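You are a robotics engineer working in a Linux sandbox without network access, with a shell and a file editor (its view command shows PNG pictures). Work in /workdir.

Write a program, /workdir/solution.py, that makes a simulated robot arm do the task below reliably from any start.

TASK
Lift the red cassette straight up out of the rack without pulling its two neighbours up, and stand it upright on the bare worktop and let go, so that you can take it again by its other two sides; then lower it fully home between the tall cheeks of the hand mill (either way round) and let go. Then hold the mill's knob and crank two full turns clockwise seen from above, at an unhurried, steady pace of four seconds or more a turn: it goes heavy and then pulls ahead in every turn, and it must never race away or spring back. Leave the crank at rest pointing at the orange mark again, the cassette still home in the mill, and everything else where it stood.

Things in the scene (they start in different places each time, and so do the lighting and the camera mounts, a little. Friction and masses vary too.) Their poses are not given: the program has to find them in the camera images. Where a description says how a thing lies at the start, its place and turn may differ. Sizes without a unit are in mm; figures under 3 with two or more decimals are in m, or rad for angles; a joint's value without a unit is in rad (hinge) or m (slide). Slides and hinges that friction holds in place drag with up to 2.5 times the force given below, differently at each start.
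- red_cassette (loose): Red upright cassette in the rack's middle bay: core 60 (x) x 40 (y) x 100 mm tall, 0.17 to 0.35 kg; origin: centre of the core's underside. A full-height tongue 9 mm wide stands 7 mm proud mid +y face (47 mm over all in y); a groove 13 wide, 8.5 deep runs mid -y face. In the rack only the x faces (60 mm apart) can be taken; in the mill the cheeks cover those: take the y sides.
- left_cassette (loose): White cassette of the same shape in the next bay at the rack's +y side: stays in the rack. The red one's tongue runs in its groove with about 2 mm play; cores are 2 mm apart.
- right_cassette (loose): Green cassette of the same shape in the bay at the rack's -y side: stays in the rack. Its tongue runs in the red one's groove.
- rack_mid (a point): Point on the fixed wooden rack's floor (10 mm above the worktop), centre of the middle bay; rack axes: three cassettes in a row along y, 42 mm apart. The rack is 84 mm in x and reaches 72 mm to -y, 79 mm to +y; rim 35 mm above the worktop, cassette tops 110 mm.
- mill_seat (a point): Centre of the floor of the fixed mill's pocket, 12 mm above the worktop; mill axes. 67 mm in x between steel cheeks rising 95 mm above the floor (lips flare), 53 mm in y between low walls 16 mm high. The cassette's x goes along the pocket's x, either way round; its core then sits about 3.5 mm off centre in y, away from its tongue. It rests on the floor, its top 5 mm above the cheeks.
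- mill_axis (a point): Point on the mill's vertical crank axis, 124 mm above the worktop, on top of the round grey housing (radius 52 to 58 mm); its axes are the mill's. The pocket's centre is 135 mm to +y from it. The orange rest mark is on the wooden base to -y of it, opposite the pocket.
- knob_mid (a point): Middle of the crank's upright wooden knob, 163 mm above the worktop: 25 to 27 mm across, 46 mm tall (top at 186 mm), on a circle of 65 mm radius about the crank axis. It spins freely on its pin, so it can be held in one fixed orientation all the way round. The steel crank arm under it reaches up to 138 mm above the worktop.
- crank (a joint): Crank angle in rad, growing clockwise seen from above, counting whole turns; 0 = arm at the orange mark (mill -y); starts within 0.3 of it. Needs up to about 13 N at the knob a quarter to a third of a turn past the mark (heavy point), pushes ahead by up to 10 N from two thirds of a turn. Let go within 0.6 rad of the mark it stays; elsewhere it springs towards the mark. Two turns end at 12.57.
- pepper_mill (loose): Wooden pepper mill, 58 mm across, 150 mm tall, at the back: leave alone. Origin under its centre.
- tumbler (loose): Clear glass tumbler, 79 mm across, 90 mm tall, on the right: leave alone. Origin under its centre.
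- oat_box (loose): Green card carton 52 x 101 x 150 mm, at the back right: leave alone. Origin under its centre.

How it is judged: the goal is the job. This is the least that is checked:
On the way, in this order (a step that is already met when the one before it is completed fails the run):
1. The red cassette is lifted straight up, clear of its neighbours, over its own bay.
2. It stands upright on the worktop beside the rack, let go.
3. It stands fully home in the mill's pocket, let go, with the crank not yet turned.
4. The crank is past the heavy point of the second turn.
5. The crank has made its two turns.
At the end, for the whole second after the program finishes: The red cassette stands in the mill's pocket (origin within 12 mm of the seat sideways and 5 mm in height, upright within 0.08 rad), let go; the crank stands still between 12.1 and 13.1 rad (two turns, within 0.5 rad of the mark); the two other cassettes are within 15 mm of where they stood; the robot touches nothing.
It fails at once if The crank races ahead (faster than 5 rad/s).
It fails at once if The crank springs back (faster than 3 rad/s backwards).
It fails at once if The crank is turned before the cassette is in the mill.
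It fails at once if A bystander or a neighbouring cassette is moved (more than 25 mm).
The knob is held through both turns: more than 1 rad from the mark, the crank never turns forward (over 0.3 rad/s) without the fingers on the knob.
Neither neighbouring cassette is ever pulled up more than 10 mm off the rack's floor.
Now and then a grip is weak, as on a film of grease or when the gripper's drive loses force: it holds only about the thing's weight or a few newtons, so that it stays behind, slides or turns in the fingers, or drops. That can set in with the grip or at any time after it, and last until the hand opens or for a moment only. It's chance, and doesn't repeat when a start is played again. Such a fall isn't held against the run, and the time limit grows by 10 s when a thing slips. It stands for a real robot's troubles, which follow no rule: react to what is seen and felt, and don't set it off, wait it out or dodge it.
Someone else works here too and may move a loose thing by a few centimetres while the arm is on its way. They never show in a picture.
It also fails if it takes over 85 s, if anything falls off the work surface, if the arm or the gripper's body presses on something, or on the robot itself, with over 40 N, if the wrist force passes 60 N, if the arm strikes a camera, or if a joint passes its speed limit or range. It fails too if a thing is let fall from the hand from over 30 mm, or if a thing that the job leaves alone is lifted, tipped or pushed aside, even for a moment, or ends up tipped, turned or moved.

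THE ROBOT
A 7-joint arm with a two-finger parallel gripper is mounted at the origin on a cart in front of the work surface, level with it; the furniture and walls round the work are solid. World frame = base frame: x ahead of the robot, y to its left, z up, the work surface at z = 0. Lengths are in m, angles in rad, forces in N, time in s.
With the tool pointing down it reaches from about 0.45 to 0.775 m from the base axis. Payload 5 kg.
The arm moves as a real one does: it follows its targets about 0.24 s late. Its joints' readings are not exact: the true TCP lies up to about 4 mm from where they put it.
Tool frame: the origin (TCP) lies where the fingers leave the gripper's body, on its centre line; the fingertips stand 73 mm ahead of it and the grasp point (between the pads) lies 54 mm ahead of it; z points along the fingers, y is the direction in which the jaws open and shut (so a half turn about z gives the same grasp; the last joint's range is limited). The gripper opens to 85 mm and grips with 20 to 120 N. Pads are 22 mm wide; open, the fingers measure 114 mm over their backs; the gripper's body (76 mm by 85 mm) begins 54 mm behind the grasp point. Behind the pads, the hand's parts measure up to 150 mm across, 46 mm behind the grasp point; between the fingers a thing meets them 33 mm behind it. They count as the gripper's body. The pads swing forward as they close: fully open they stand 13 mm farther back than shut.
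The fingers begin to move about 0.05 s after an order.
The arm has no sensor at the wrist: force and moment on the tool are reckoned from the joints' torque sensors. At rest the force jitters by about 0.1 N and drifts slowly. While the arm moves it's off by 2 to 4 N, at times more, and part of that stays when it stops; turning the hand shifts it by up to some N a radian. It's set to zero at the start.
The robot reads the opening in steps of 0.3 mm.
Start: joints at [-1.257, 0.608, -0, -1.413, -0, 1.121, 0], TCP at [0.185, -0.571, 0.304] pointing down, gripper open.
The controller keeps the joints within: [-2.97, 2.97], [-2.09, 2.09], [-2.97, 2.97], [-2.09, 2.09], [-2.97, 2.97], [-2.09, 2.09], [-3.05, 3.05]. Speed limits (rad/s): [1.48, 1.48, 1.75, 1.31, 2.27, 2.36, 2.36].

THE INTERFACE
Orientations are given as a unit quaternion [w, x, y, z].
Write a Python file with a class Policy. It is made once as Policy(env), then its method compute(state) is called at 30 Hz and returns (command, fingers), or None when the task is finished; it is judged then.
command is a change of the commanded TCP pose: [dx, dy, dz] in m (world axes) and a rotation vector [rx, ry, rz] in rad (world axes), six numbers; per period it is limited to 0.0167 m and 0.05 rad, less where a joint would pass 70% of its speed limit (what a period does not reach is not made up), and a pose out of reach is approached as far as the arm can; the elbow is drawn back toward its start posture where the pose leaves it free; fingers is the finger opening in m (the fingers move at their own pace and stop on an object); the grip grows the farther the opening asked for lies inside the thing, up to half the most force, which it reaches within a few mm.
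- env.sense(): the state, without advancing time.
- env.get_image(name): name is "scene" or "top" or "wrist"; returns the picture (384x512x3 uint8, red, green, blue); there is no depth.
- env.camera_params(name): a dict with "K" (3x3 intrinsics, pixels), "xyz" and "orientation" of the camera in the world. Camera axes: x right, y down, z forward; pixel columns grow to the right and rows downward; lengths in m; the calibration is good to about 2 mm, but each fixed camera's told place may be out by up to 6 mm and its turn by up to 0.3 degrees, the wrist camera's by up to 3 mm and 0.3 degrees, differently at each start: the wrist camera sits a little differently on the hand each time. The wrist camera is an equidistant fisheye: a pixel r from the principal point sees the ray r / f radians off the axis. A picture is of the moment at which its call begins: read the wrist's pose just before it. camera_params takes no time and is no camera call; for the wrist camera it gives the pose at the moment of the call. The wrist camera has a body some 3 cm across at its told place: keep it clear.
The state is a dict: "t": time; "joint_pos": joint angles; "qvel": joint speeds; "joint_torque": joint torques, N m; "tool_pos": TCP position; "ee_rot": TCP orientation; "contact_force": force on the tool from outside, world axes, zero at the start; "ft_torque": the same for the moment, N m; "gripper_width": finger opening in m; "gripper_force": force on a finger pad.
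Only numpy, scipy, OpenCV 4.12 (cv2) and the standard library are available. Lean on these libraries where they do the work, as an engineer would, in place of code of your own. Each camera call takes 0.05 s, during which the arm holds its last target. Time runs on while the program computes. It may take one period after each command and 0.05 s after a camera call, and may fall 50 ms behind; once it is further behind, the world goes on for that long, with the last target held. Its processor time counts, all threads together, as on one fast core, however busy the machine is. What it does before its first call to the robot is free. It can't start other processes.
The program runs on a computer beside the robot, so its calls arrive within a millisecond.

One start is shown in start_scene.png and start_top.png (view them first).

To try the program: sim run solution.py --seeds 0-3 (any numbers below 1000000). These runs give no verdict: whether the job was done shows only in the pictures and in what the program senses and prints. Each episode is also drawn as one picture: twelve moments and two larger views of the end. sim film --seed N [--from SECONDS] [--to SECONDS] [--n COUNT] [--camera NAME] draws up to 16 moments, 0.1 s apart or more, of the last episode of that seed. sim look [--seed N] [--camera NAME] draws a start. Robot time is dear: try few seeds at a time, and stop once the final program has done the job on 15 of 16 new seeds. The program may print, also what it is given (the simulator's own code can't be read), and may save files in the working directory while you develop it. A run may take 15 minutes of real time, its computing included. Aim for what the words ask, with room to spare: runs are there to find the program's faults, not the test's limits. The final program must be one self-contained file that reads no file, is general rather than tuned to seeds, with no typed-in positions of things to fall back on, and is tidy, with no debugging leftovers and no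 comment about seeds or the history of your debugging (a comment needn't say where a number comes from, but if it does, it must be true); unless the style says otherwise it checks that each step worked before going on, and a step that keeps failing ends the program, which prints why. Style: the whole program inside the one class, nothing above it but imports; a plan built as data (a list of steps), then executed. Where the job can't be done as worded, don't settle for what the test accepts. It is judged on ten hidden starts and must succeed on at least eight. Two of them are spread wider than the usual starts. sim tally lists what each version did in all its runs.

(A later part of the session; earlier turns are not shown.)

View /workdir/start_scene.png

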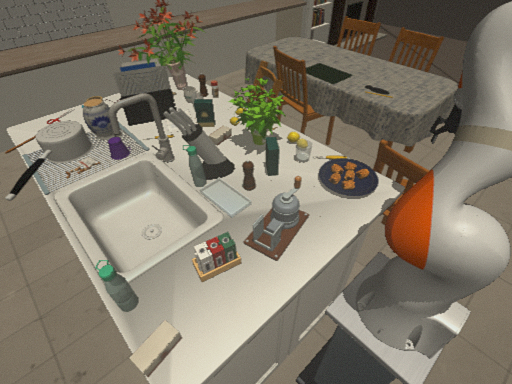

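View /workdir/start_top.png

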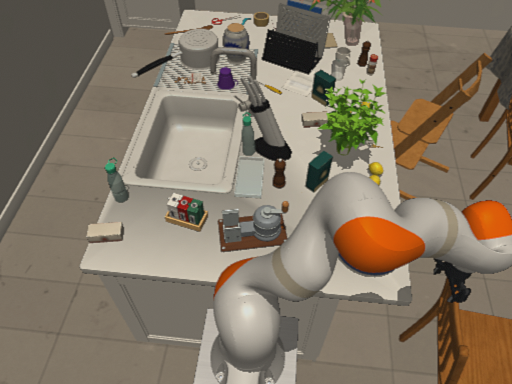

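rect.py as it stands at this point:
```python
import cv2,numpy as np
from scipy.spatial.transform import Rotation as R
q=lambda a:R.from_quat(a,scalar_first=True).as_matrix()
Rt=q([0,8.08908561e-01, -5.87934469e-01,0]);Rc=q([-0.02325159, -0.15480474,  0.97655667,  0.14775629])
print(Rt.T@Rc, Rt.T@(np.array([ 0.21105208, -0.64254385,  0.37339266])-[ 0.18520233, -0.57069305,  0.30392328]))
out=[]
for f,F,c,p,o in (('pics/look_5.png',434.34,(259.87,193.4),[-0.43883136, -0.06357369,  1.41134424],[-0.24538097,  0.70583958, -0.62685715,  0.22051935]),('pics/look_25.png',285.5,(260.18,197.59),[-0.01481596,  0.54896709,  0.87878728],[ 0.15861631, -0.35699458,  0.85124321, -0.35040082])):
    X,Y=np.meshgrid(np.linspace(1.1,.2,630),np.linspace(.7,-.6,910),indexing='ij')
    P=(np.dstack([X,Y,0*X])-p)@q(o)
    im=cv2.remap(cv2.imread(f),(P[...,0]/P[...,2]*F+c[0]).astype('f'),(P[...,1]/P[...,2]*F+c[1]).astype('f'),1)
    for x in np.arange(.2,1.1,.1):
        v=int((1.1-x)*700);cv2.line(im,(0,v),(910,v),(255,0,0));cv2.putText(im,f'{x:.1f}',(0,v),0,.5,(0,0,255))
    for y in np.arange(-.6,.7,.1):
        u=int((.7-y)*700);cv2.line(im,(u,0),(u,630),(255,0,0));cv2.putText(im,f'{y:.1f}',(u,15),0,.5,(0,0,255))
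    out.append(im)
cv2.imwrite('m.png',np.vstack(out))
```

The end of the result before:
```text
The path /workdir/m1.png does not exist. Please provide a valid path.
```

```bash
cd /workdir; cat > u.py <<'E'
import cv2,numpy as np,pickle
from scipy.spatial.transform import Rotation as R
q=lambda a:R.from_quat(a,scalar_first=True).as_matrix()
def proj(c,P):
    V=(P-c['xyz'])@q(c['orientation']); r=np.hypot(V[...,0],V[...,1]); k=np.arctan2(r,V[...,2])/r*c['K'][0,0]
    return V[...,:2]*k[...,None]+c['K'][:2,2]
def rect(c,im,x,y,yaw,z,hx,hy,res):
    a,b=np.meshgrid(np.arange(hx,-hx,-res),np.arange(hy,-hy,-res),indexing='ij')
    P=np.dstack([x+a*np.cos(yaw)-b*np.sin(yaw),y+a*np.sin(yaw)+b*np.cos(yaw),z+0*a])
    return cv2.remap(im[...,::-1].copy(),proj(c,P).astype('f'),None,cv2.INTER_CUBIC)
E
python3 -c "
from u import *
sh,log=pickle.load(open('d/p_260182.pkl','rb'))
o=[rect(s[1],s[2],.565,-.06,-.37,.012,.1,.17,.0004) for s in sh[1:4]]
o2=[rect(s[1],s[2],.55,.35,.15,.11,.05,.085,.0002) for s in [sh[1],sh[4],sh[5]]]
print([x.shape for x in o+o2])
cv2.imwrite('m.png',np.hstack([np.vstack(o),np.vstack(o2)]))
for st,p in log[40:130:6]: print(round(st['t'],2),st['tool_pos'].round(4),p.round(4))
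for st,p in log[-42:-20]: print(round(st['t'],2),st['gripper_width'],st['gripper_force'])
"
```

View /workdir/m.png

```text
[(500, 850, 3), (500, 850, 3), (500, 850, 3), (500, 850, 3), (500, 850, 3), (500, 850, 3)]
1.43 [ 0.3893 -0.3279  0.3619] [ 0.4304 -0.2738  0.3744]
1.63 [ 0.4236 -0.285   0.3719] [ 0.4487 -0.2516  0.3796]
1.83 [ 0.4425 -0.26    0.3776] [ 0.4518 -0.2411  0.38  ]
2.03 [ 0.4509 -0.2402  0.3794] [ 0.46   -0.1999  0.38  ]
2.23 [ 0.4604 -0.2016  0.3799] [ 0.4727 -0.1363  0.38  ]
2.43 [ 0.4734 -0.1431  0.38  ] [ 0.4875 -0.0625  0.38  ]
2.63 [ 0.4882 -0.0737  0.38  ] [0.5019 0.0093 0.38  ]
2.83 [ 0.502  -0.0045  0.38  ] [0.5133 0.0667 0.38  ]
3.03 [0.5126 0.0527 0.3801] [0.5195 0.0977 0.38  ]
3.23 [0.518 0.086 0.38 ] [0.52 0.1  0.38]
3.43 [0.5195 0.0967 0.38  ] [0.52 0.1  0.38]
3.63 [0.5199 0.0993 0.38  ] [0.52 0.1  0.38]
3.88 [0.52   0.0997 0.3798] [0.521  0.0949 0.3769]
4.08 [0.5215 0.093  0.3758] [0.5257 0.0717 0.363 ]
4.28 [0.5258 0.0726 0.3634] [0.5325 0.0374 0.3425]
12.73 0.084916 0.0
12.77 0.084916 0.0
12.8 0.084916 0.0
12.83 0.084916 0.0
12.87 0.084916 0.0
12.9 0.084916 0.0
12.98 0.084916 0.0
13.02 0.08372 0.0
13.05 0.07953400000000001 0.0
13.08 0.075049 0.0
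13.12 0.070564 0.0
13.15 0.06578 0.0
13.18 0.060996 0.0
13.22 0.056212 0.0
13.25 0.051129 0.0
13.28 0.046046000000000004 0.0
13.32 0.040963 0.0
13.35 0.035581 0.0
13.38 0.030498 0.0
13.42 0.025116 0.0
13.45 0.019734 0.0
13.48 0.014352 0.0
```

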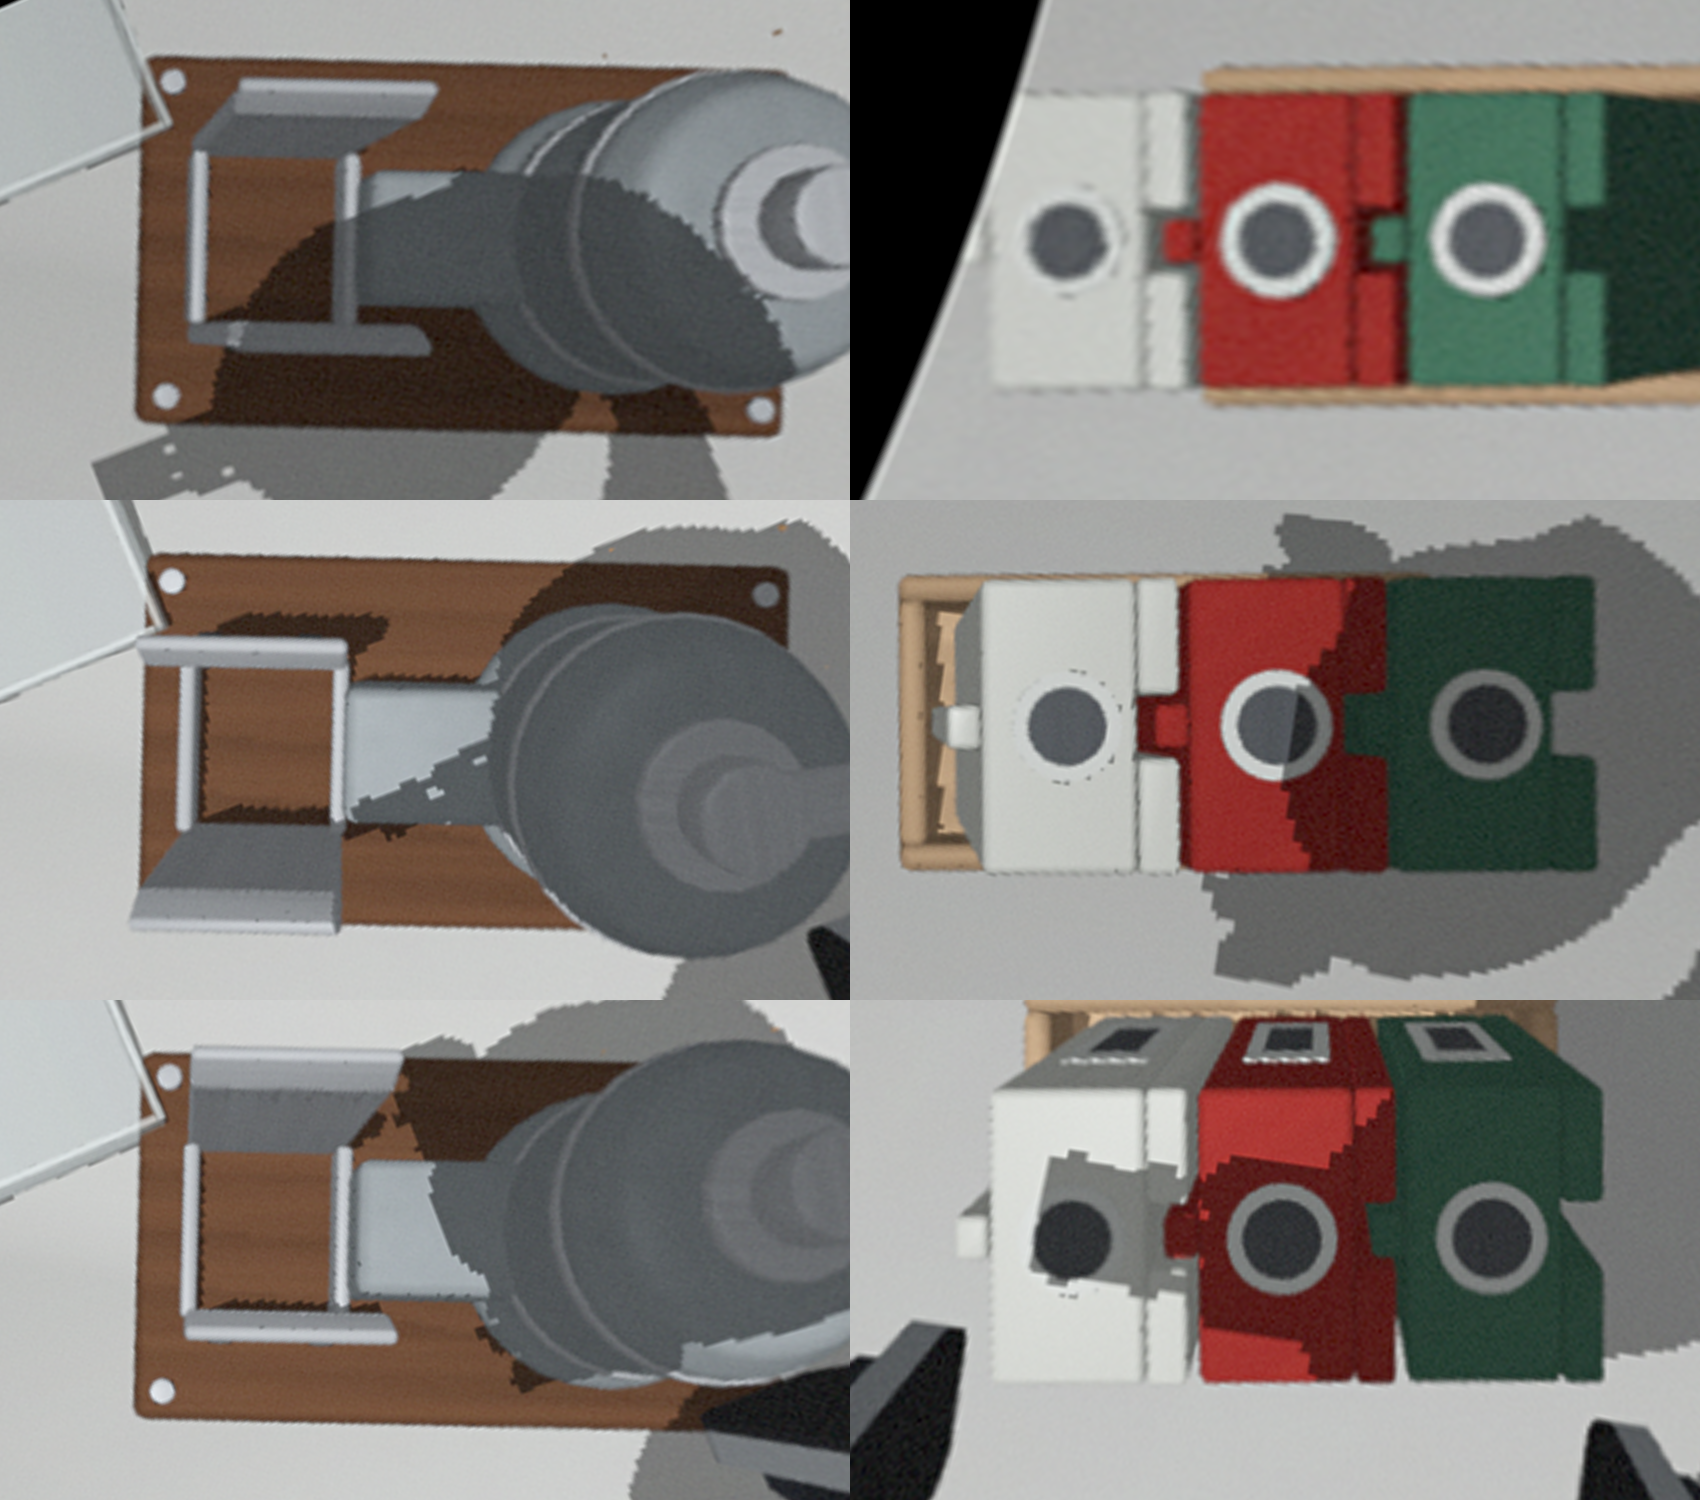

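```bash
cd /workdir; python3 -c "
from u import *
from scipy.optimize import least_squares
from scipy import signal
sh,log=pickle.load(open('d/p_260182.pkl','rb'))
L=log[:105];t=np.array([s['t'] for s,p in L]);y=np.array([s['tool_pos'][1] for s,p in L]);c=np.array([p[1] for s,p in L])
tt=np.arange(t[0],t[-1],.002)
def f(a):
    u=np.interp(tt-a[0],t,c)-c[0]
    _,o,_=signal.lsim(([1],[a[2],a[1],1]),u,tt-tt[0]); return np.interp(t,tt,o)+c[0]-y
r=least_squares(f,[.05,.15,.003],bounds=([-.1,0,1e-5],[1,1,1]));print(r.x,abs(r.fun).max())
F=np.array([s['contact_force'] for s,p in log]);print(F[40:200:4].round(1).T)
o=[]
for im in [sh[0][0][1],sh[2][2],sh[4][2]]:
    f=im.astype('f');r,g,b=f[...,0],f[...,1],f[...,2]
    o.append(np.hstack([im[...,::-1],cv2.applyColorMap(np.clip((r-g)/(r+g+8)*320,0,255).astype('u1'),cv2.COLORMAP_TURBO),cv2.applyColorMap(np.clip((g-b)/(g+b+8)*320,0,255).astype('u1'),cv2.COLORMAP_TURBO)]))
cv2.imwrite('m.png',np.vstack(o))
def s(im,x,y):print(im[y-1:y+2,x-1:x+2].reshape(-1,3).mean(0).round())
im=sh[2][2]
for p in[(205,125),(380,140),(448,240),(300,10),(490,215),(300,60)]:s(im,*p)
im=sh[4][2]
for p in[(230,205),(290,235),(250,90)]:s(im,*p)
"
```

View /workdir/m.png

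```text
[0.01869218 0.21598951 0.01151923] 0.0007453777997505906
[[-3.2 -4.  -3.7 -3.8 -3.5 -4.9 -5.2 -4.9 -4.5 -3.4 -5.2 -4.4 -3.8 -4.2
  -6.1 -6.5 -6.5 -6.  -5.6 -6.2 -5.9 -6.1 -5.5 -5.6 -5.5 -4.8 -5.1 -5.8
  -5.8 -5.7 -5.5 -5.4 -6.  -5.4 -5.2 -5.  -5.4 -7.2 -6.1 -6.2]
 [ 0.2  0.9  0.2  0.5 -0.6 -2.2 -1.1 -2.6 -1.3 -1.9 -0.  -1.3  0.   0.1
  -1.2 -2.  -1.6 -2.  -2.4  0.6  0.6 -1.  -0.5 -1.5 -3.3 -2.9 -3.  -2.1
  -2.6 -1.2 -2.  -2.2 -1.4 -2.4 -1.6 -3.2 -3.5 -4.3 -6.2 -6.7]
 [-0.2 -0.8 -0.2 -0.5 -0.7 -1.  -0.6 -1.4 -1.3 -0.6 -1.3 -0.6 -0.1 -1.1
  -2.  -1.4 -0.6 -1.5 -1.   0.1  0.1 -0.8 -0.2 -1.1 -0.5 -1.1 -1.7 -0.8
   0.6 -0.8 -0.7 -0.6 -1.  -1.  -0.8 -0.6 -1.  -0.5 -0.4 -0.9]]
[110.  77.  56.]
[53. 38. 30.]
[86. 63. 44.]
[50. 36. 26.]
[184. 137.  84.]
[205. 206. 205.]
[147.  43.  41.]
[85. 24. 21.]
[166. 167. 165.]
```

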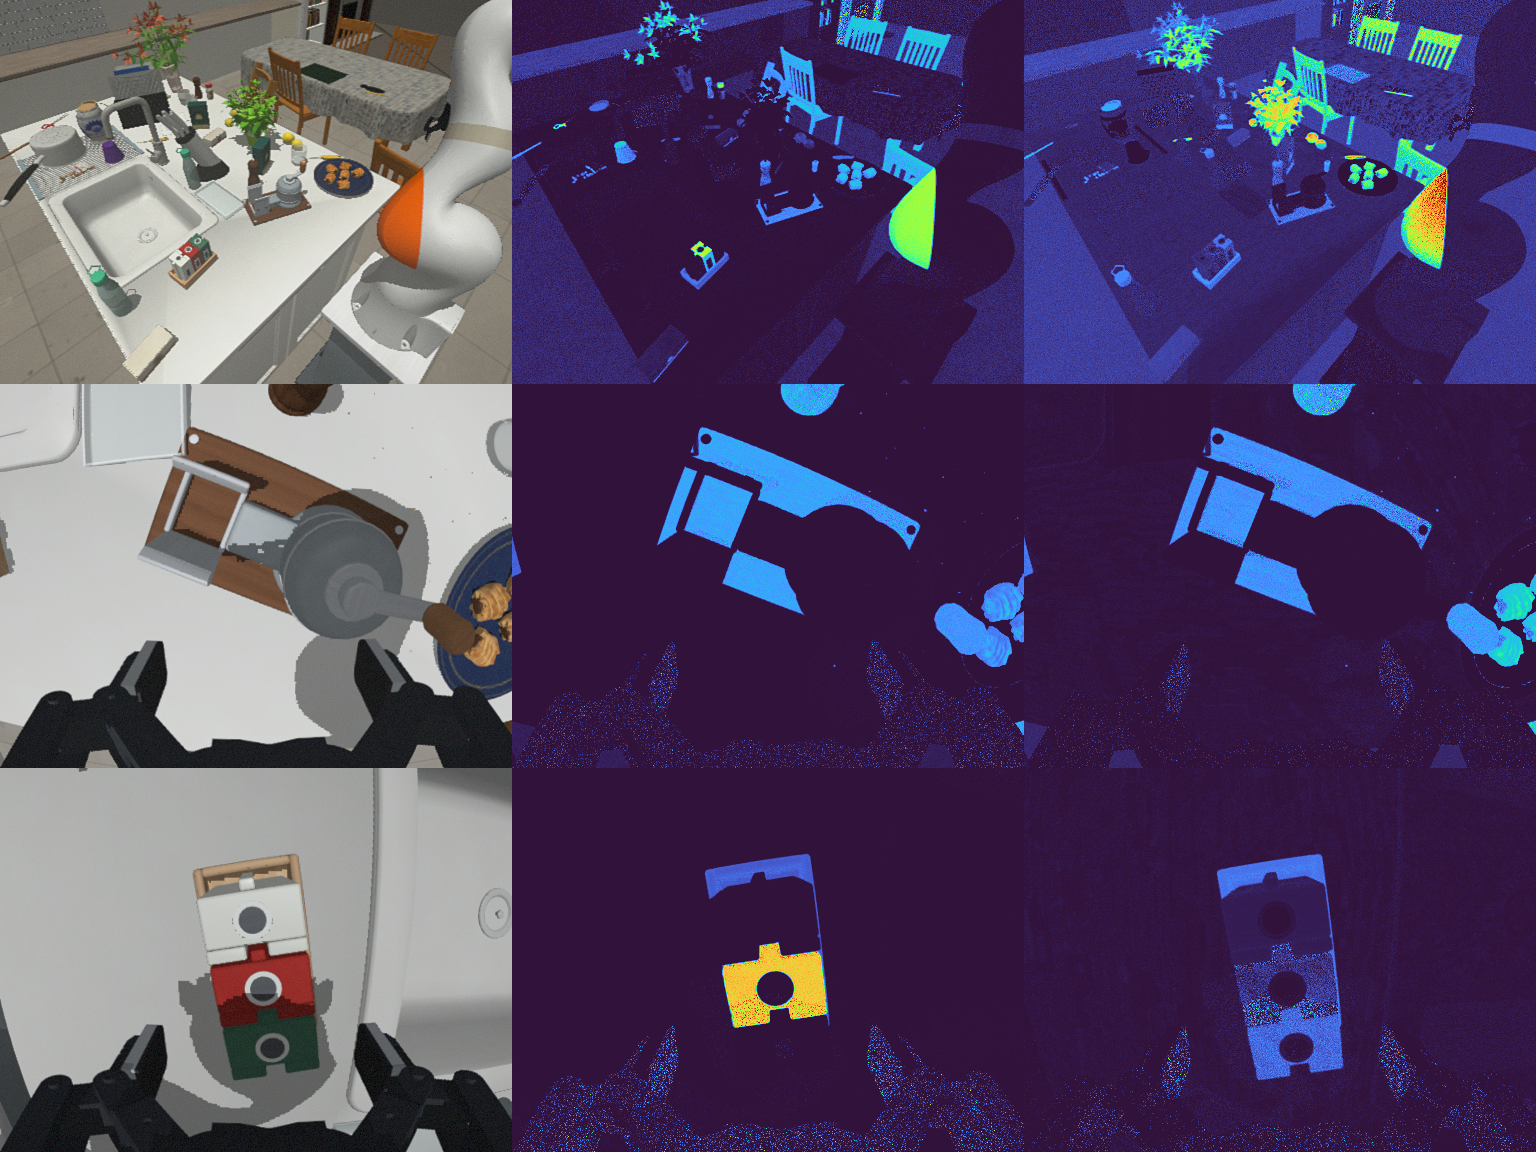

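```bash
cd /workdir; cat > vis.py <<'E'
import cv2
import numpy as np
from scipy.optimize import least_squares
from scipy.spatial.transform import Rotation
from types import SimpleNamespace
class V:
    RED, WOOD = 0.36, 0.11
    D=dict(hx=.073,y0=-.073,y1=.185,sx=.063,sy0=-.063,sy1=.175,sz=.013,sr=.005,ry=.003,rz=.1015,rr=.011)
    def __init__(self,**k):
        self.mount=np.zeros(6); self.build(**k)
    def build(self,**k):
        d=SimpleNamespace(**{**self.D,**k})
        L,C=self.line,self.circle
        nan=np.nan
        self.models={'mill':np.vstack([
          L((d.hx,-.065),(d.hx,.177),0.001,.011,40),L((-d.hx,.177),(-d.hx,-.065),0.001,.011,40),
          L((.065,d.y1),(-.065,d.y1),0.001,.011,24),L((-.065,d.y0),(.065,d.y0),0.001,.011,24),
          L((-.027,.1615),(.027,.1615),.012,.027,12,-1),L((.027,.1085),(-.027,.1085),.012,.027,12,-1),
          L((.0335,.156),(.0335,.114),.012,nan,10,-1),L((-.0335,.114),(-.0335,.156),.012,nan,10,-1)]+
          [C((x,y),d.sr,d.sz,12) for x in(d.sx,-d.sx) for y in(d.sy0,d.sy1)]),
          'cassette':np.vstack([L((.03,-.017),(.03,.017),nan,.0995,14),L((-.03,.017),(-.03,-.017),nan,.0995,14),
            L((.027,.02),(.009,.02),nan,.0995,7),L((-.009,.02),(-.027,.02),nan,.0995,7),
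            L((-.027,-.02),(-.009,-.02),nan,.0995,7),L((.009,-.02),(.027,-.02),nan,.0995,7),
            C((0,d.ry),d.rr,d.rz,32)])}
    @staticmethod
    def line(a,b,low,high,count,side=1):
        xy=np.linspace(a,b,count); t=np.subtract(b,a)/np.linalg.norm(np.subtract(b,a))
        return np.c_[xy,np.tile([t[1],-t[0],low,high,side],(count,1))]
    @staticmethod
    def circle(c,r,z,count):
        a=np.linspace(0,2*np.pi,count,endpoint=False); n=np.c_[np.cos(a),np.sin(a)]
        return np.c_[c+r*n,n,np.tile([z,z,-1],(count,1))]
    def view(self,cam,im,fisheye=True):
        f=im.astype(np.float32); r,g,b=f[...,0],f[...,1],f[...,2]
        tint=r-g
        return SimpleNamespace(K=cam['K'],xyz=cam['xyz'],rot=Rotation.from_quat(cam['orientation'],scalar_first=True).as_matrix(),fisheye=fisheye,image=im,tint=tint,hue=cv2.blur(tint,(3,3))/(cv2.blur(r+g,(3,3))+8))
    def project(self,v,P,mount=None):
        c=(P-v.xyz)@v.rot
        if not v.fisheye: return c[...,:2]/c[...,2:]*v.K[0,0]+v.K[:2,2]
        m=self.mount if mount is None else mount
        c=(c-m[:3])@Rotation.from_rotvec(m[3:]).as_matrix()
        r=np.hypot(c[...,0],c[...,1])+1e-12
        return c[...,:2]*(np.arctan2(r,c[...,2])/r*v.K[0,0])[...,None]+v.K[:2,2]
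    @staticmethod
    def place(pose,P):
        c,s=np.cos(pose[3]),np.sin(pose[3])
        return P@np.array([[c,s,0],[-s,c,0],[0,0,1]])+pose[:3]
    @staticmethod
    def sample(im,uv):
        return cv2.remap(im,uv.astype(np.float32),None,cv2.INTER_LINEAR)
    def edges(self,v,name,pose,reach):
        m=self.models[name]; level=self.RED if name=='cassette' else self.WOOD
        eye=self.place([0,0,0,-pose[3]],v.xyz-pose[:3])
        z=np.where(((eye[:2]-m[:,:2])*m[:,2:4]).sum(1)>0,m[:,4],m[:,5])
        m,z=m[np.isfinite(z)],z[np.isfinite(z)]
        P=np.c_[m[:,:2],z]; uv=self.project(v,self.place(pose,P))
        t=self.project(v,self.place(pose,P+1e-3*np.c_[-m[:,3],m[:,2],0*z]))-uv
        t/=np.linalg.norm(t,axis=1,keepdims=True); n=np.c_[-t[:,1],t[:,0]]*m[:,6:]
        s=np.arange(-reach-3,reach+3.1,.5); g=uv[:,None]+s[:,None]*n[:,None]
        tint=sum(self.sample(v.tint,g+k*t[:,None]) for k in(-1,0,1)); hue=self.sample(v.hue,g)
        i=np.arange(5,len(s)-5); drop=tint[:,i-2]-tint[:,i+2]
        ok=(hue[:,i-5]>level)&(hue[:,i+5]<level)
        best=np.argmax(drop*ok,1); k=np.flatnonzero((best>0)&(best<len(i)-1)); b=best[k]
        l,c,r=drop[k,b-1],drop[k,b],drop[k,b+1]
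        off=s[i][b]+.5*np.clip(.5*(r-l)/np.maximum(2*c-l-r,1e-3),-1,1)
        return P[k],uv[k]+off[:,None]*n[k],n[k]
    def fit(self,sights,poses,calibrate=False,reaches=(8,4,2.5),heights=None):
        names=list(poses); x=np.r_[np.concatenate([poses[n] for n in names]),self.mount if calibrate else []]
        z0=np.array([poses[n][2] for n in names])
        for reach in reaches:
            found=[(v,4*names.index(n),*self.edges(v,n,poses[n],reach)) for v,n in sights]
            def res(x):
                m=x[-6:] if calibrate else None
                r=[((self.project(v,self.place(x[j:j+4],P),m)-uv)*n).sum(1) for v,j,P,uv,n in found]
                r.append((x[2:4*len(names):4]-z0)/.003)
                if calibrate: r.append(m/[.002,.002,.002,.003,.003,.003])
                return np.concatenate(r)
            s=least_squares(res,x,loss='soft_l1',f_scale=.4,x_scale=1e-2,max_nfev=12); x=s.x
            poses={n:x[4*j:4*j+4] for j,n in enumerate(names)}
            if calibrate: self.mount=x[-6:]
        self.found=found;self.sol=s
        return poses
E
cat > t1.py <<'E'
from vis import *; import pickle,time
np.set_printoptions(precision=4,suppress=True,linewidth=150)
sh,log=pickle.load(open('d/p_260182.pkl','rb'))
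v=V(); W=[v.view(s[1],s[2]) for s in sh[1:]]
S=[(W[0],'mill'),(W[1],'mill'),(W[2],'mill'),(W[3],'cassette'),(W[4],'cassette')]
P={'mill':np.array([.552,-.106,0,-.39]),'cassette':np.array([.552,.346,.01,.15])}
t=time.time();P=v.fit(S,P,True);print(time.time()-t,P,v.mount,np.median(abs(v.sol.fun)),[len(f[2]) for f in v.found])
for it in range(3):
  for k in V.D:
    c=[]
    for d in(-.0005,0,.0005):
        v.build(**{k:V.D[k]+d}); m=v.mount.copy(); v.fit(S,P,True,(3,)); c.append(v.sol.cost/len(v.sol.fun)); v.mount=m
    cur=c[0]-2*c[1]+c[2]
    V.D[k]+=float(np.clip(.0005*.5*(c[0]-c[2])/max(cur,1e-9),-.001,.001))
  v.build();P=v.fit(S,P,True,(4,2.5));print({k:round(x,4) for k,x in V.D.items()},P,v.mount,np.median(abs(v.sol.fun)))
o=[]
for w,j,Pm,uv,n in v.found:
    im=cv2.resize(w.image[...,::-1],None,fx=2,fy=2); pr=v.project(w,v.place(list(P.values())[j//4],Pm))
    for a,b in zip(pr,uv): cv2.line(im,tuple(((a+.25)*2).astype(int)),tuple(((a+.25+(b-a)*10)*2).astype(int)),(0,255,255),1);cv2.circle(im,tuple(((a+.25)*2).astype(int)),1,(255,0,0))
    o.append(im[:600])
cv2.imwrite('m.png',np.vstack([np.hstack(o[1:3]),np.hstack(o[3:5])]))
E
python3 t1.py
```

View /workdir/m.png

```text
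0.05151057243347168 {'mill': array([ 0.5505, -0.1043,  0.0013, -0.3857]), 'cassette': array([0.5536, 0.348 , 0.0082, 0.1607])} [-0.0041 -0.0007 -0.0002 -0.0007  0.0104 -0.0029] 0.2072341932903441 [88, 69, 72, 74, 74]
{'hx': 0.074, 'y0': -0.074, 'y1': 0.185, 'sx': 0.063, 'sy0': -0.063, 'sy1': 0.175, 'sz': 0.013, 'sr': 0.005, 'ry': 0.0031, 'rz': 0.1021, 'rr': 0.0112} {'mill': array([ 0.55  , -0.1036, -0.0027, -0.3926]), 'cassette': array([0.5536, 0.3479, 0.0082, 0.154 ])} [-0.0029 -0.0004 -0.0012  0.0006  0.0049  0.0027] 0.13289866136486847
{'hx': 0.0746, 'y0': -0.0737, 'y1': 0.185, 'sx': 0.063, 'sy0': -0.063, 'sy1': 0.175, 'sz': 0.013, 'sr': 0.005, 'ry': 0.0032, 'rz': 0.1016, 'rr': 0.0113} {'mill': array([ 0.5499, -0.1032, -0.0049, -0.3958]), 'cassette': array([0.5536, 0.3479, 0.0081, 0.1508])} [-0.0025 -0.0007 -0.0016  0.0005  0.003   0.0056] 0.11267866188336255
{'hx': 0.0745, 'y0': -0.0734, 'y1': 0.185, 'sx': 0.062, 'sy0': -0.064, 'sy1': 0.175, 'sz': 0.013, 'sr': 0.005, 'ry': 0.0032, 'rz': 0.1015, 'rr': 0.0113} {'mill': array([ 0.55  , -0.1032, -0.0052, -0.3952]), 'cassette': array([0.5536, 0.3479, 0.0074, 0.1514])} [-0.0026 -0.001  -0.001   0.0002  0.0034  0.005 ] 0.11381849257046023
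```

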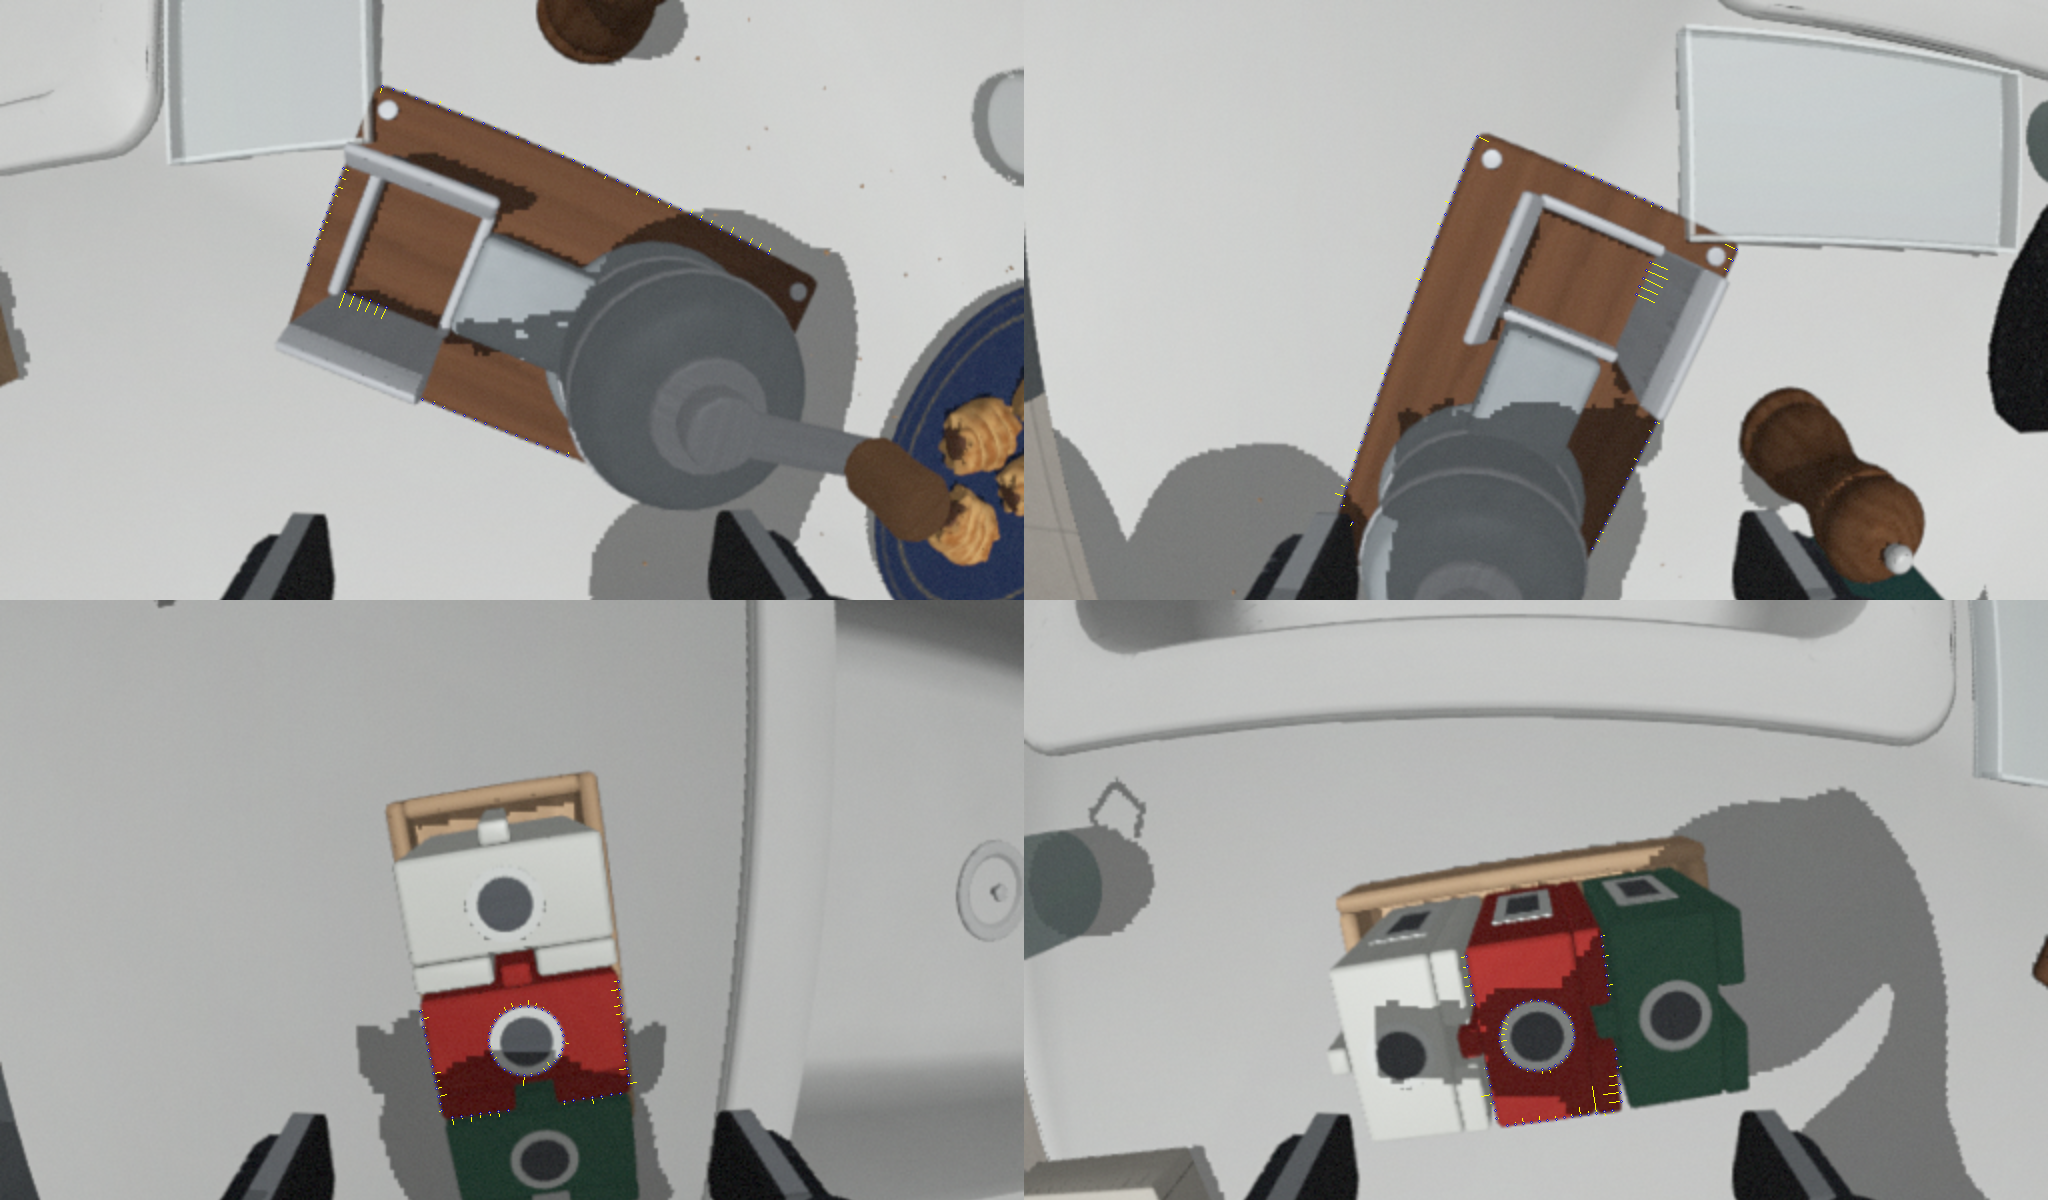

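```bash
cd /workdir; cat > t2.py <<'E'
from vis import *; import pickle,time
from u import rect
np.set_printoptions(precision=4,suppress=True,linewidth=150)
sh,log=pickle.load(open('d/p_260182.pkl','rb'))
v=V(); W=[v.view(s[1],s[2]) for s in sh[1:]]
v.mount=np.array([-0.0026,-0.001,-0.001,0.0002,0.0034,0.005]);pose=np.array([ 0.55  , -0.1032, -0.003, -0.3952])
o=[]
for w in W[:3]:
    a,b=np.meshgrid(np.arange(.085,-.085,-.00025),np.arange(.2,-.1,-.00025),indexing='ij')
    im=v.sample(w.image[...,::-1].copy(),v.project(w,v.place(pose,np.dstack([a,b,0*a+.012]))))
    for m in v.models['mill']: cv2.circle(im,(int((.2-m[1])*4000),int((.085-m[0])*4000)),1,(0,255,255))
    o.append(im)
cv2.imwrite('m.png',np.vstack(o))
E
python3 t2.py
```

View /workdir/m.png

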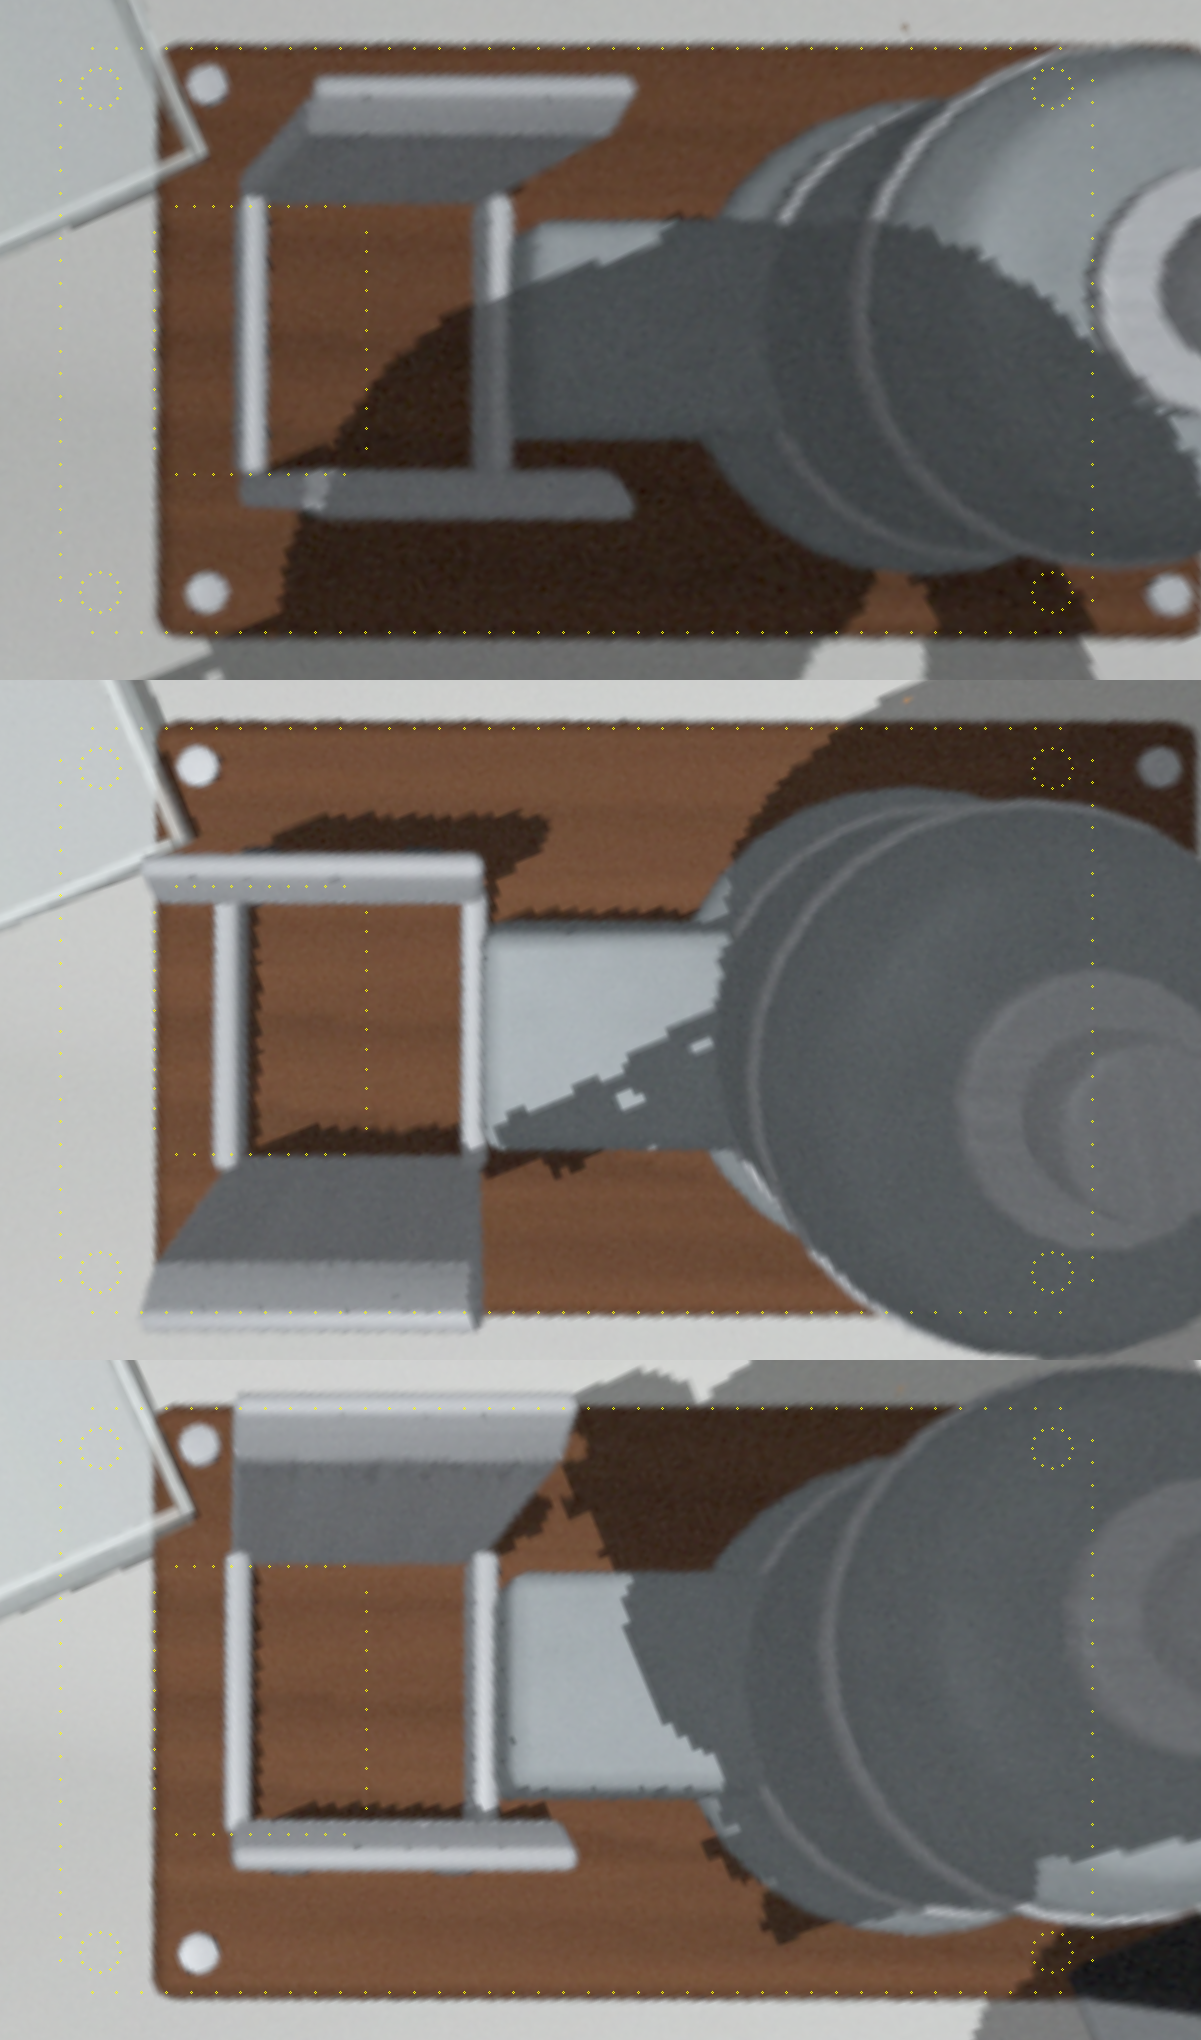

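```bash
cd /workdir; sed -i 's/\[.552,-.106,0,-.39\]/[.5405,-.126,0,-.395]/; s/range(3):/range(5):/' t1.py; sed -i 's/hx=.073,y0=-.073,y1=.185,sx=.063,sy0=-.063,sy1=.175/hx=.074,y0=-.074,y1=.186,sx=.063,sy0=-.064,sy1=.175/' vis.py; python3 t1.py
```

View /workdir/m.png

```text
0.05535769462585449 {'mill': array([ 0.5407, -0.1263, -0.0011, -0.3889]), 'cassette': array([0.5537, 0.3479, 0.0094, 0.1588])} [-0.0024 -0.0004 -0.002  -0.0004  0.0027 -0.0024] 0.20347025993764795 [157, 134, 133, 74, 74]
{'hx': 0.0738, 'y0': -0.073, 'y1': 0.1853, 'sx': 0.0629, 'sy0': -0.063, 'sy1': 0.1744, 'sz': 0.014, 'sr': 0.0051, 'ry': 0.0031, 'rz': 0.102, 'rr': 0.0112} {'mill': array([ 0.5409, -0.1261, -0.0011, -0.3879]), 'cassette': array([0.5536, 0.3479, 0.008 , 0.16  ])} [-0.0027 -0.0009 -0.0009 -0.0013  0.0039 -0.0034] 0.16836852875770975
{'hx': 0.0736, 'y0': -0.0731, 'y1': 0.1851, 'sx': 0.0627, 'sy0': -0.0627, 'sy1': 0.1743, 'sz': 0.0142, 'sr': 0.0051, 'ry': 0.0032, 'rz': 0.1017, 'rr': 0.0113} {'mill': array([ 0.5411, -0.126 , -0.0009, -0.3863]), 'cassette': array([0.5536, 0.3479, 0.0074, 0.1619])} [-0.003  -0.0015 -0.0005 -0.0027  0.005  -0.0049] 0.14637698663090598
{'hx': 0.0735, 'y0': -0.0729, 'y1': 0.185, 'sx': 0.0626, 'sy0': -0.0626, 'sy1': 0.1742, 'sz': 0.0132, 'sr': 0.0051, 'ry': 0.0032, 'rz': 0.1016, 'rr': 0.0113} {'mill': array([ 0.5411, -0.1261, -0.0007, -0.3857]), 'cassette': array([0.5536, 0.3479, 0.0071, 0.1624])} [-0.0031 -0.0017 -0.0003 -0.0031  0.0054 -0.0055] 0.14127119739729377
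{'hx': 0.0735, 'y0': -0.0727, 'y1': 0.185, 'sx': 0.0627, 'sy0': -0.0629, 'sy1': 0.1742, 'sz': 0.0133, 'sr': 0.0052, 'ry': 0.0032, 'rz': 0.1015, 'rr': 0.0113} {'mill': array([ 0.5412, -0.1261, -0.0006, -0.3855]), 'cassette': array([0.5536, 0.3479, 0.0071, 0.1626])} [-0.0032 -0.0017 -0.0002 -0.0033  0.0057 -0.0057] 0.13196149462462473
{'hx': 0.0735, 'y0': -0.0729, 'y1': 0.1849, 'sx': 0.0627, 'sy0': -0.063, 'sy1': 0.1742, 'sz': 0.0132, 'sr': 0.0052, 'ry': 0.0032, 'rz': 0.1015, 'rr': 0.0113} {'mill': array([ 0.5412, -0.126 , -0.0006, -0.3854]), 'cassette': array([0.5536, 0.3479, 0.0071, 0.1626])} [-0.0032 -0.0017 -0.0002 -0.0033  0.0057 -0.0057] 0.1326722547874284
```

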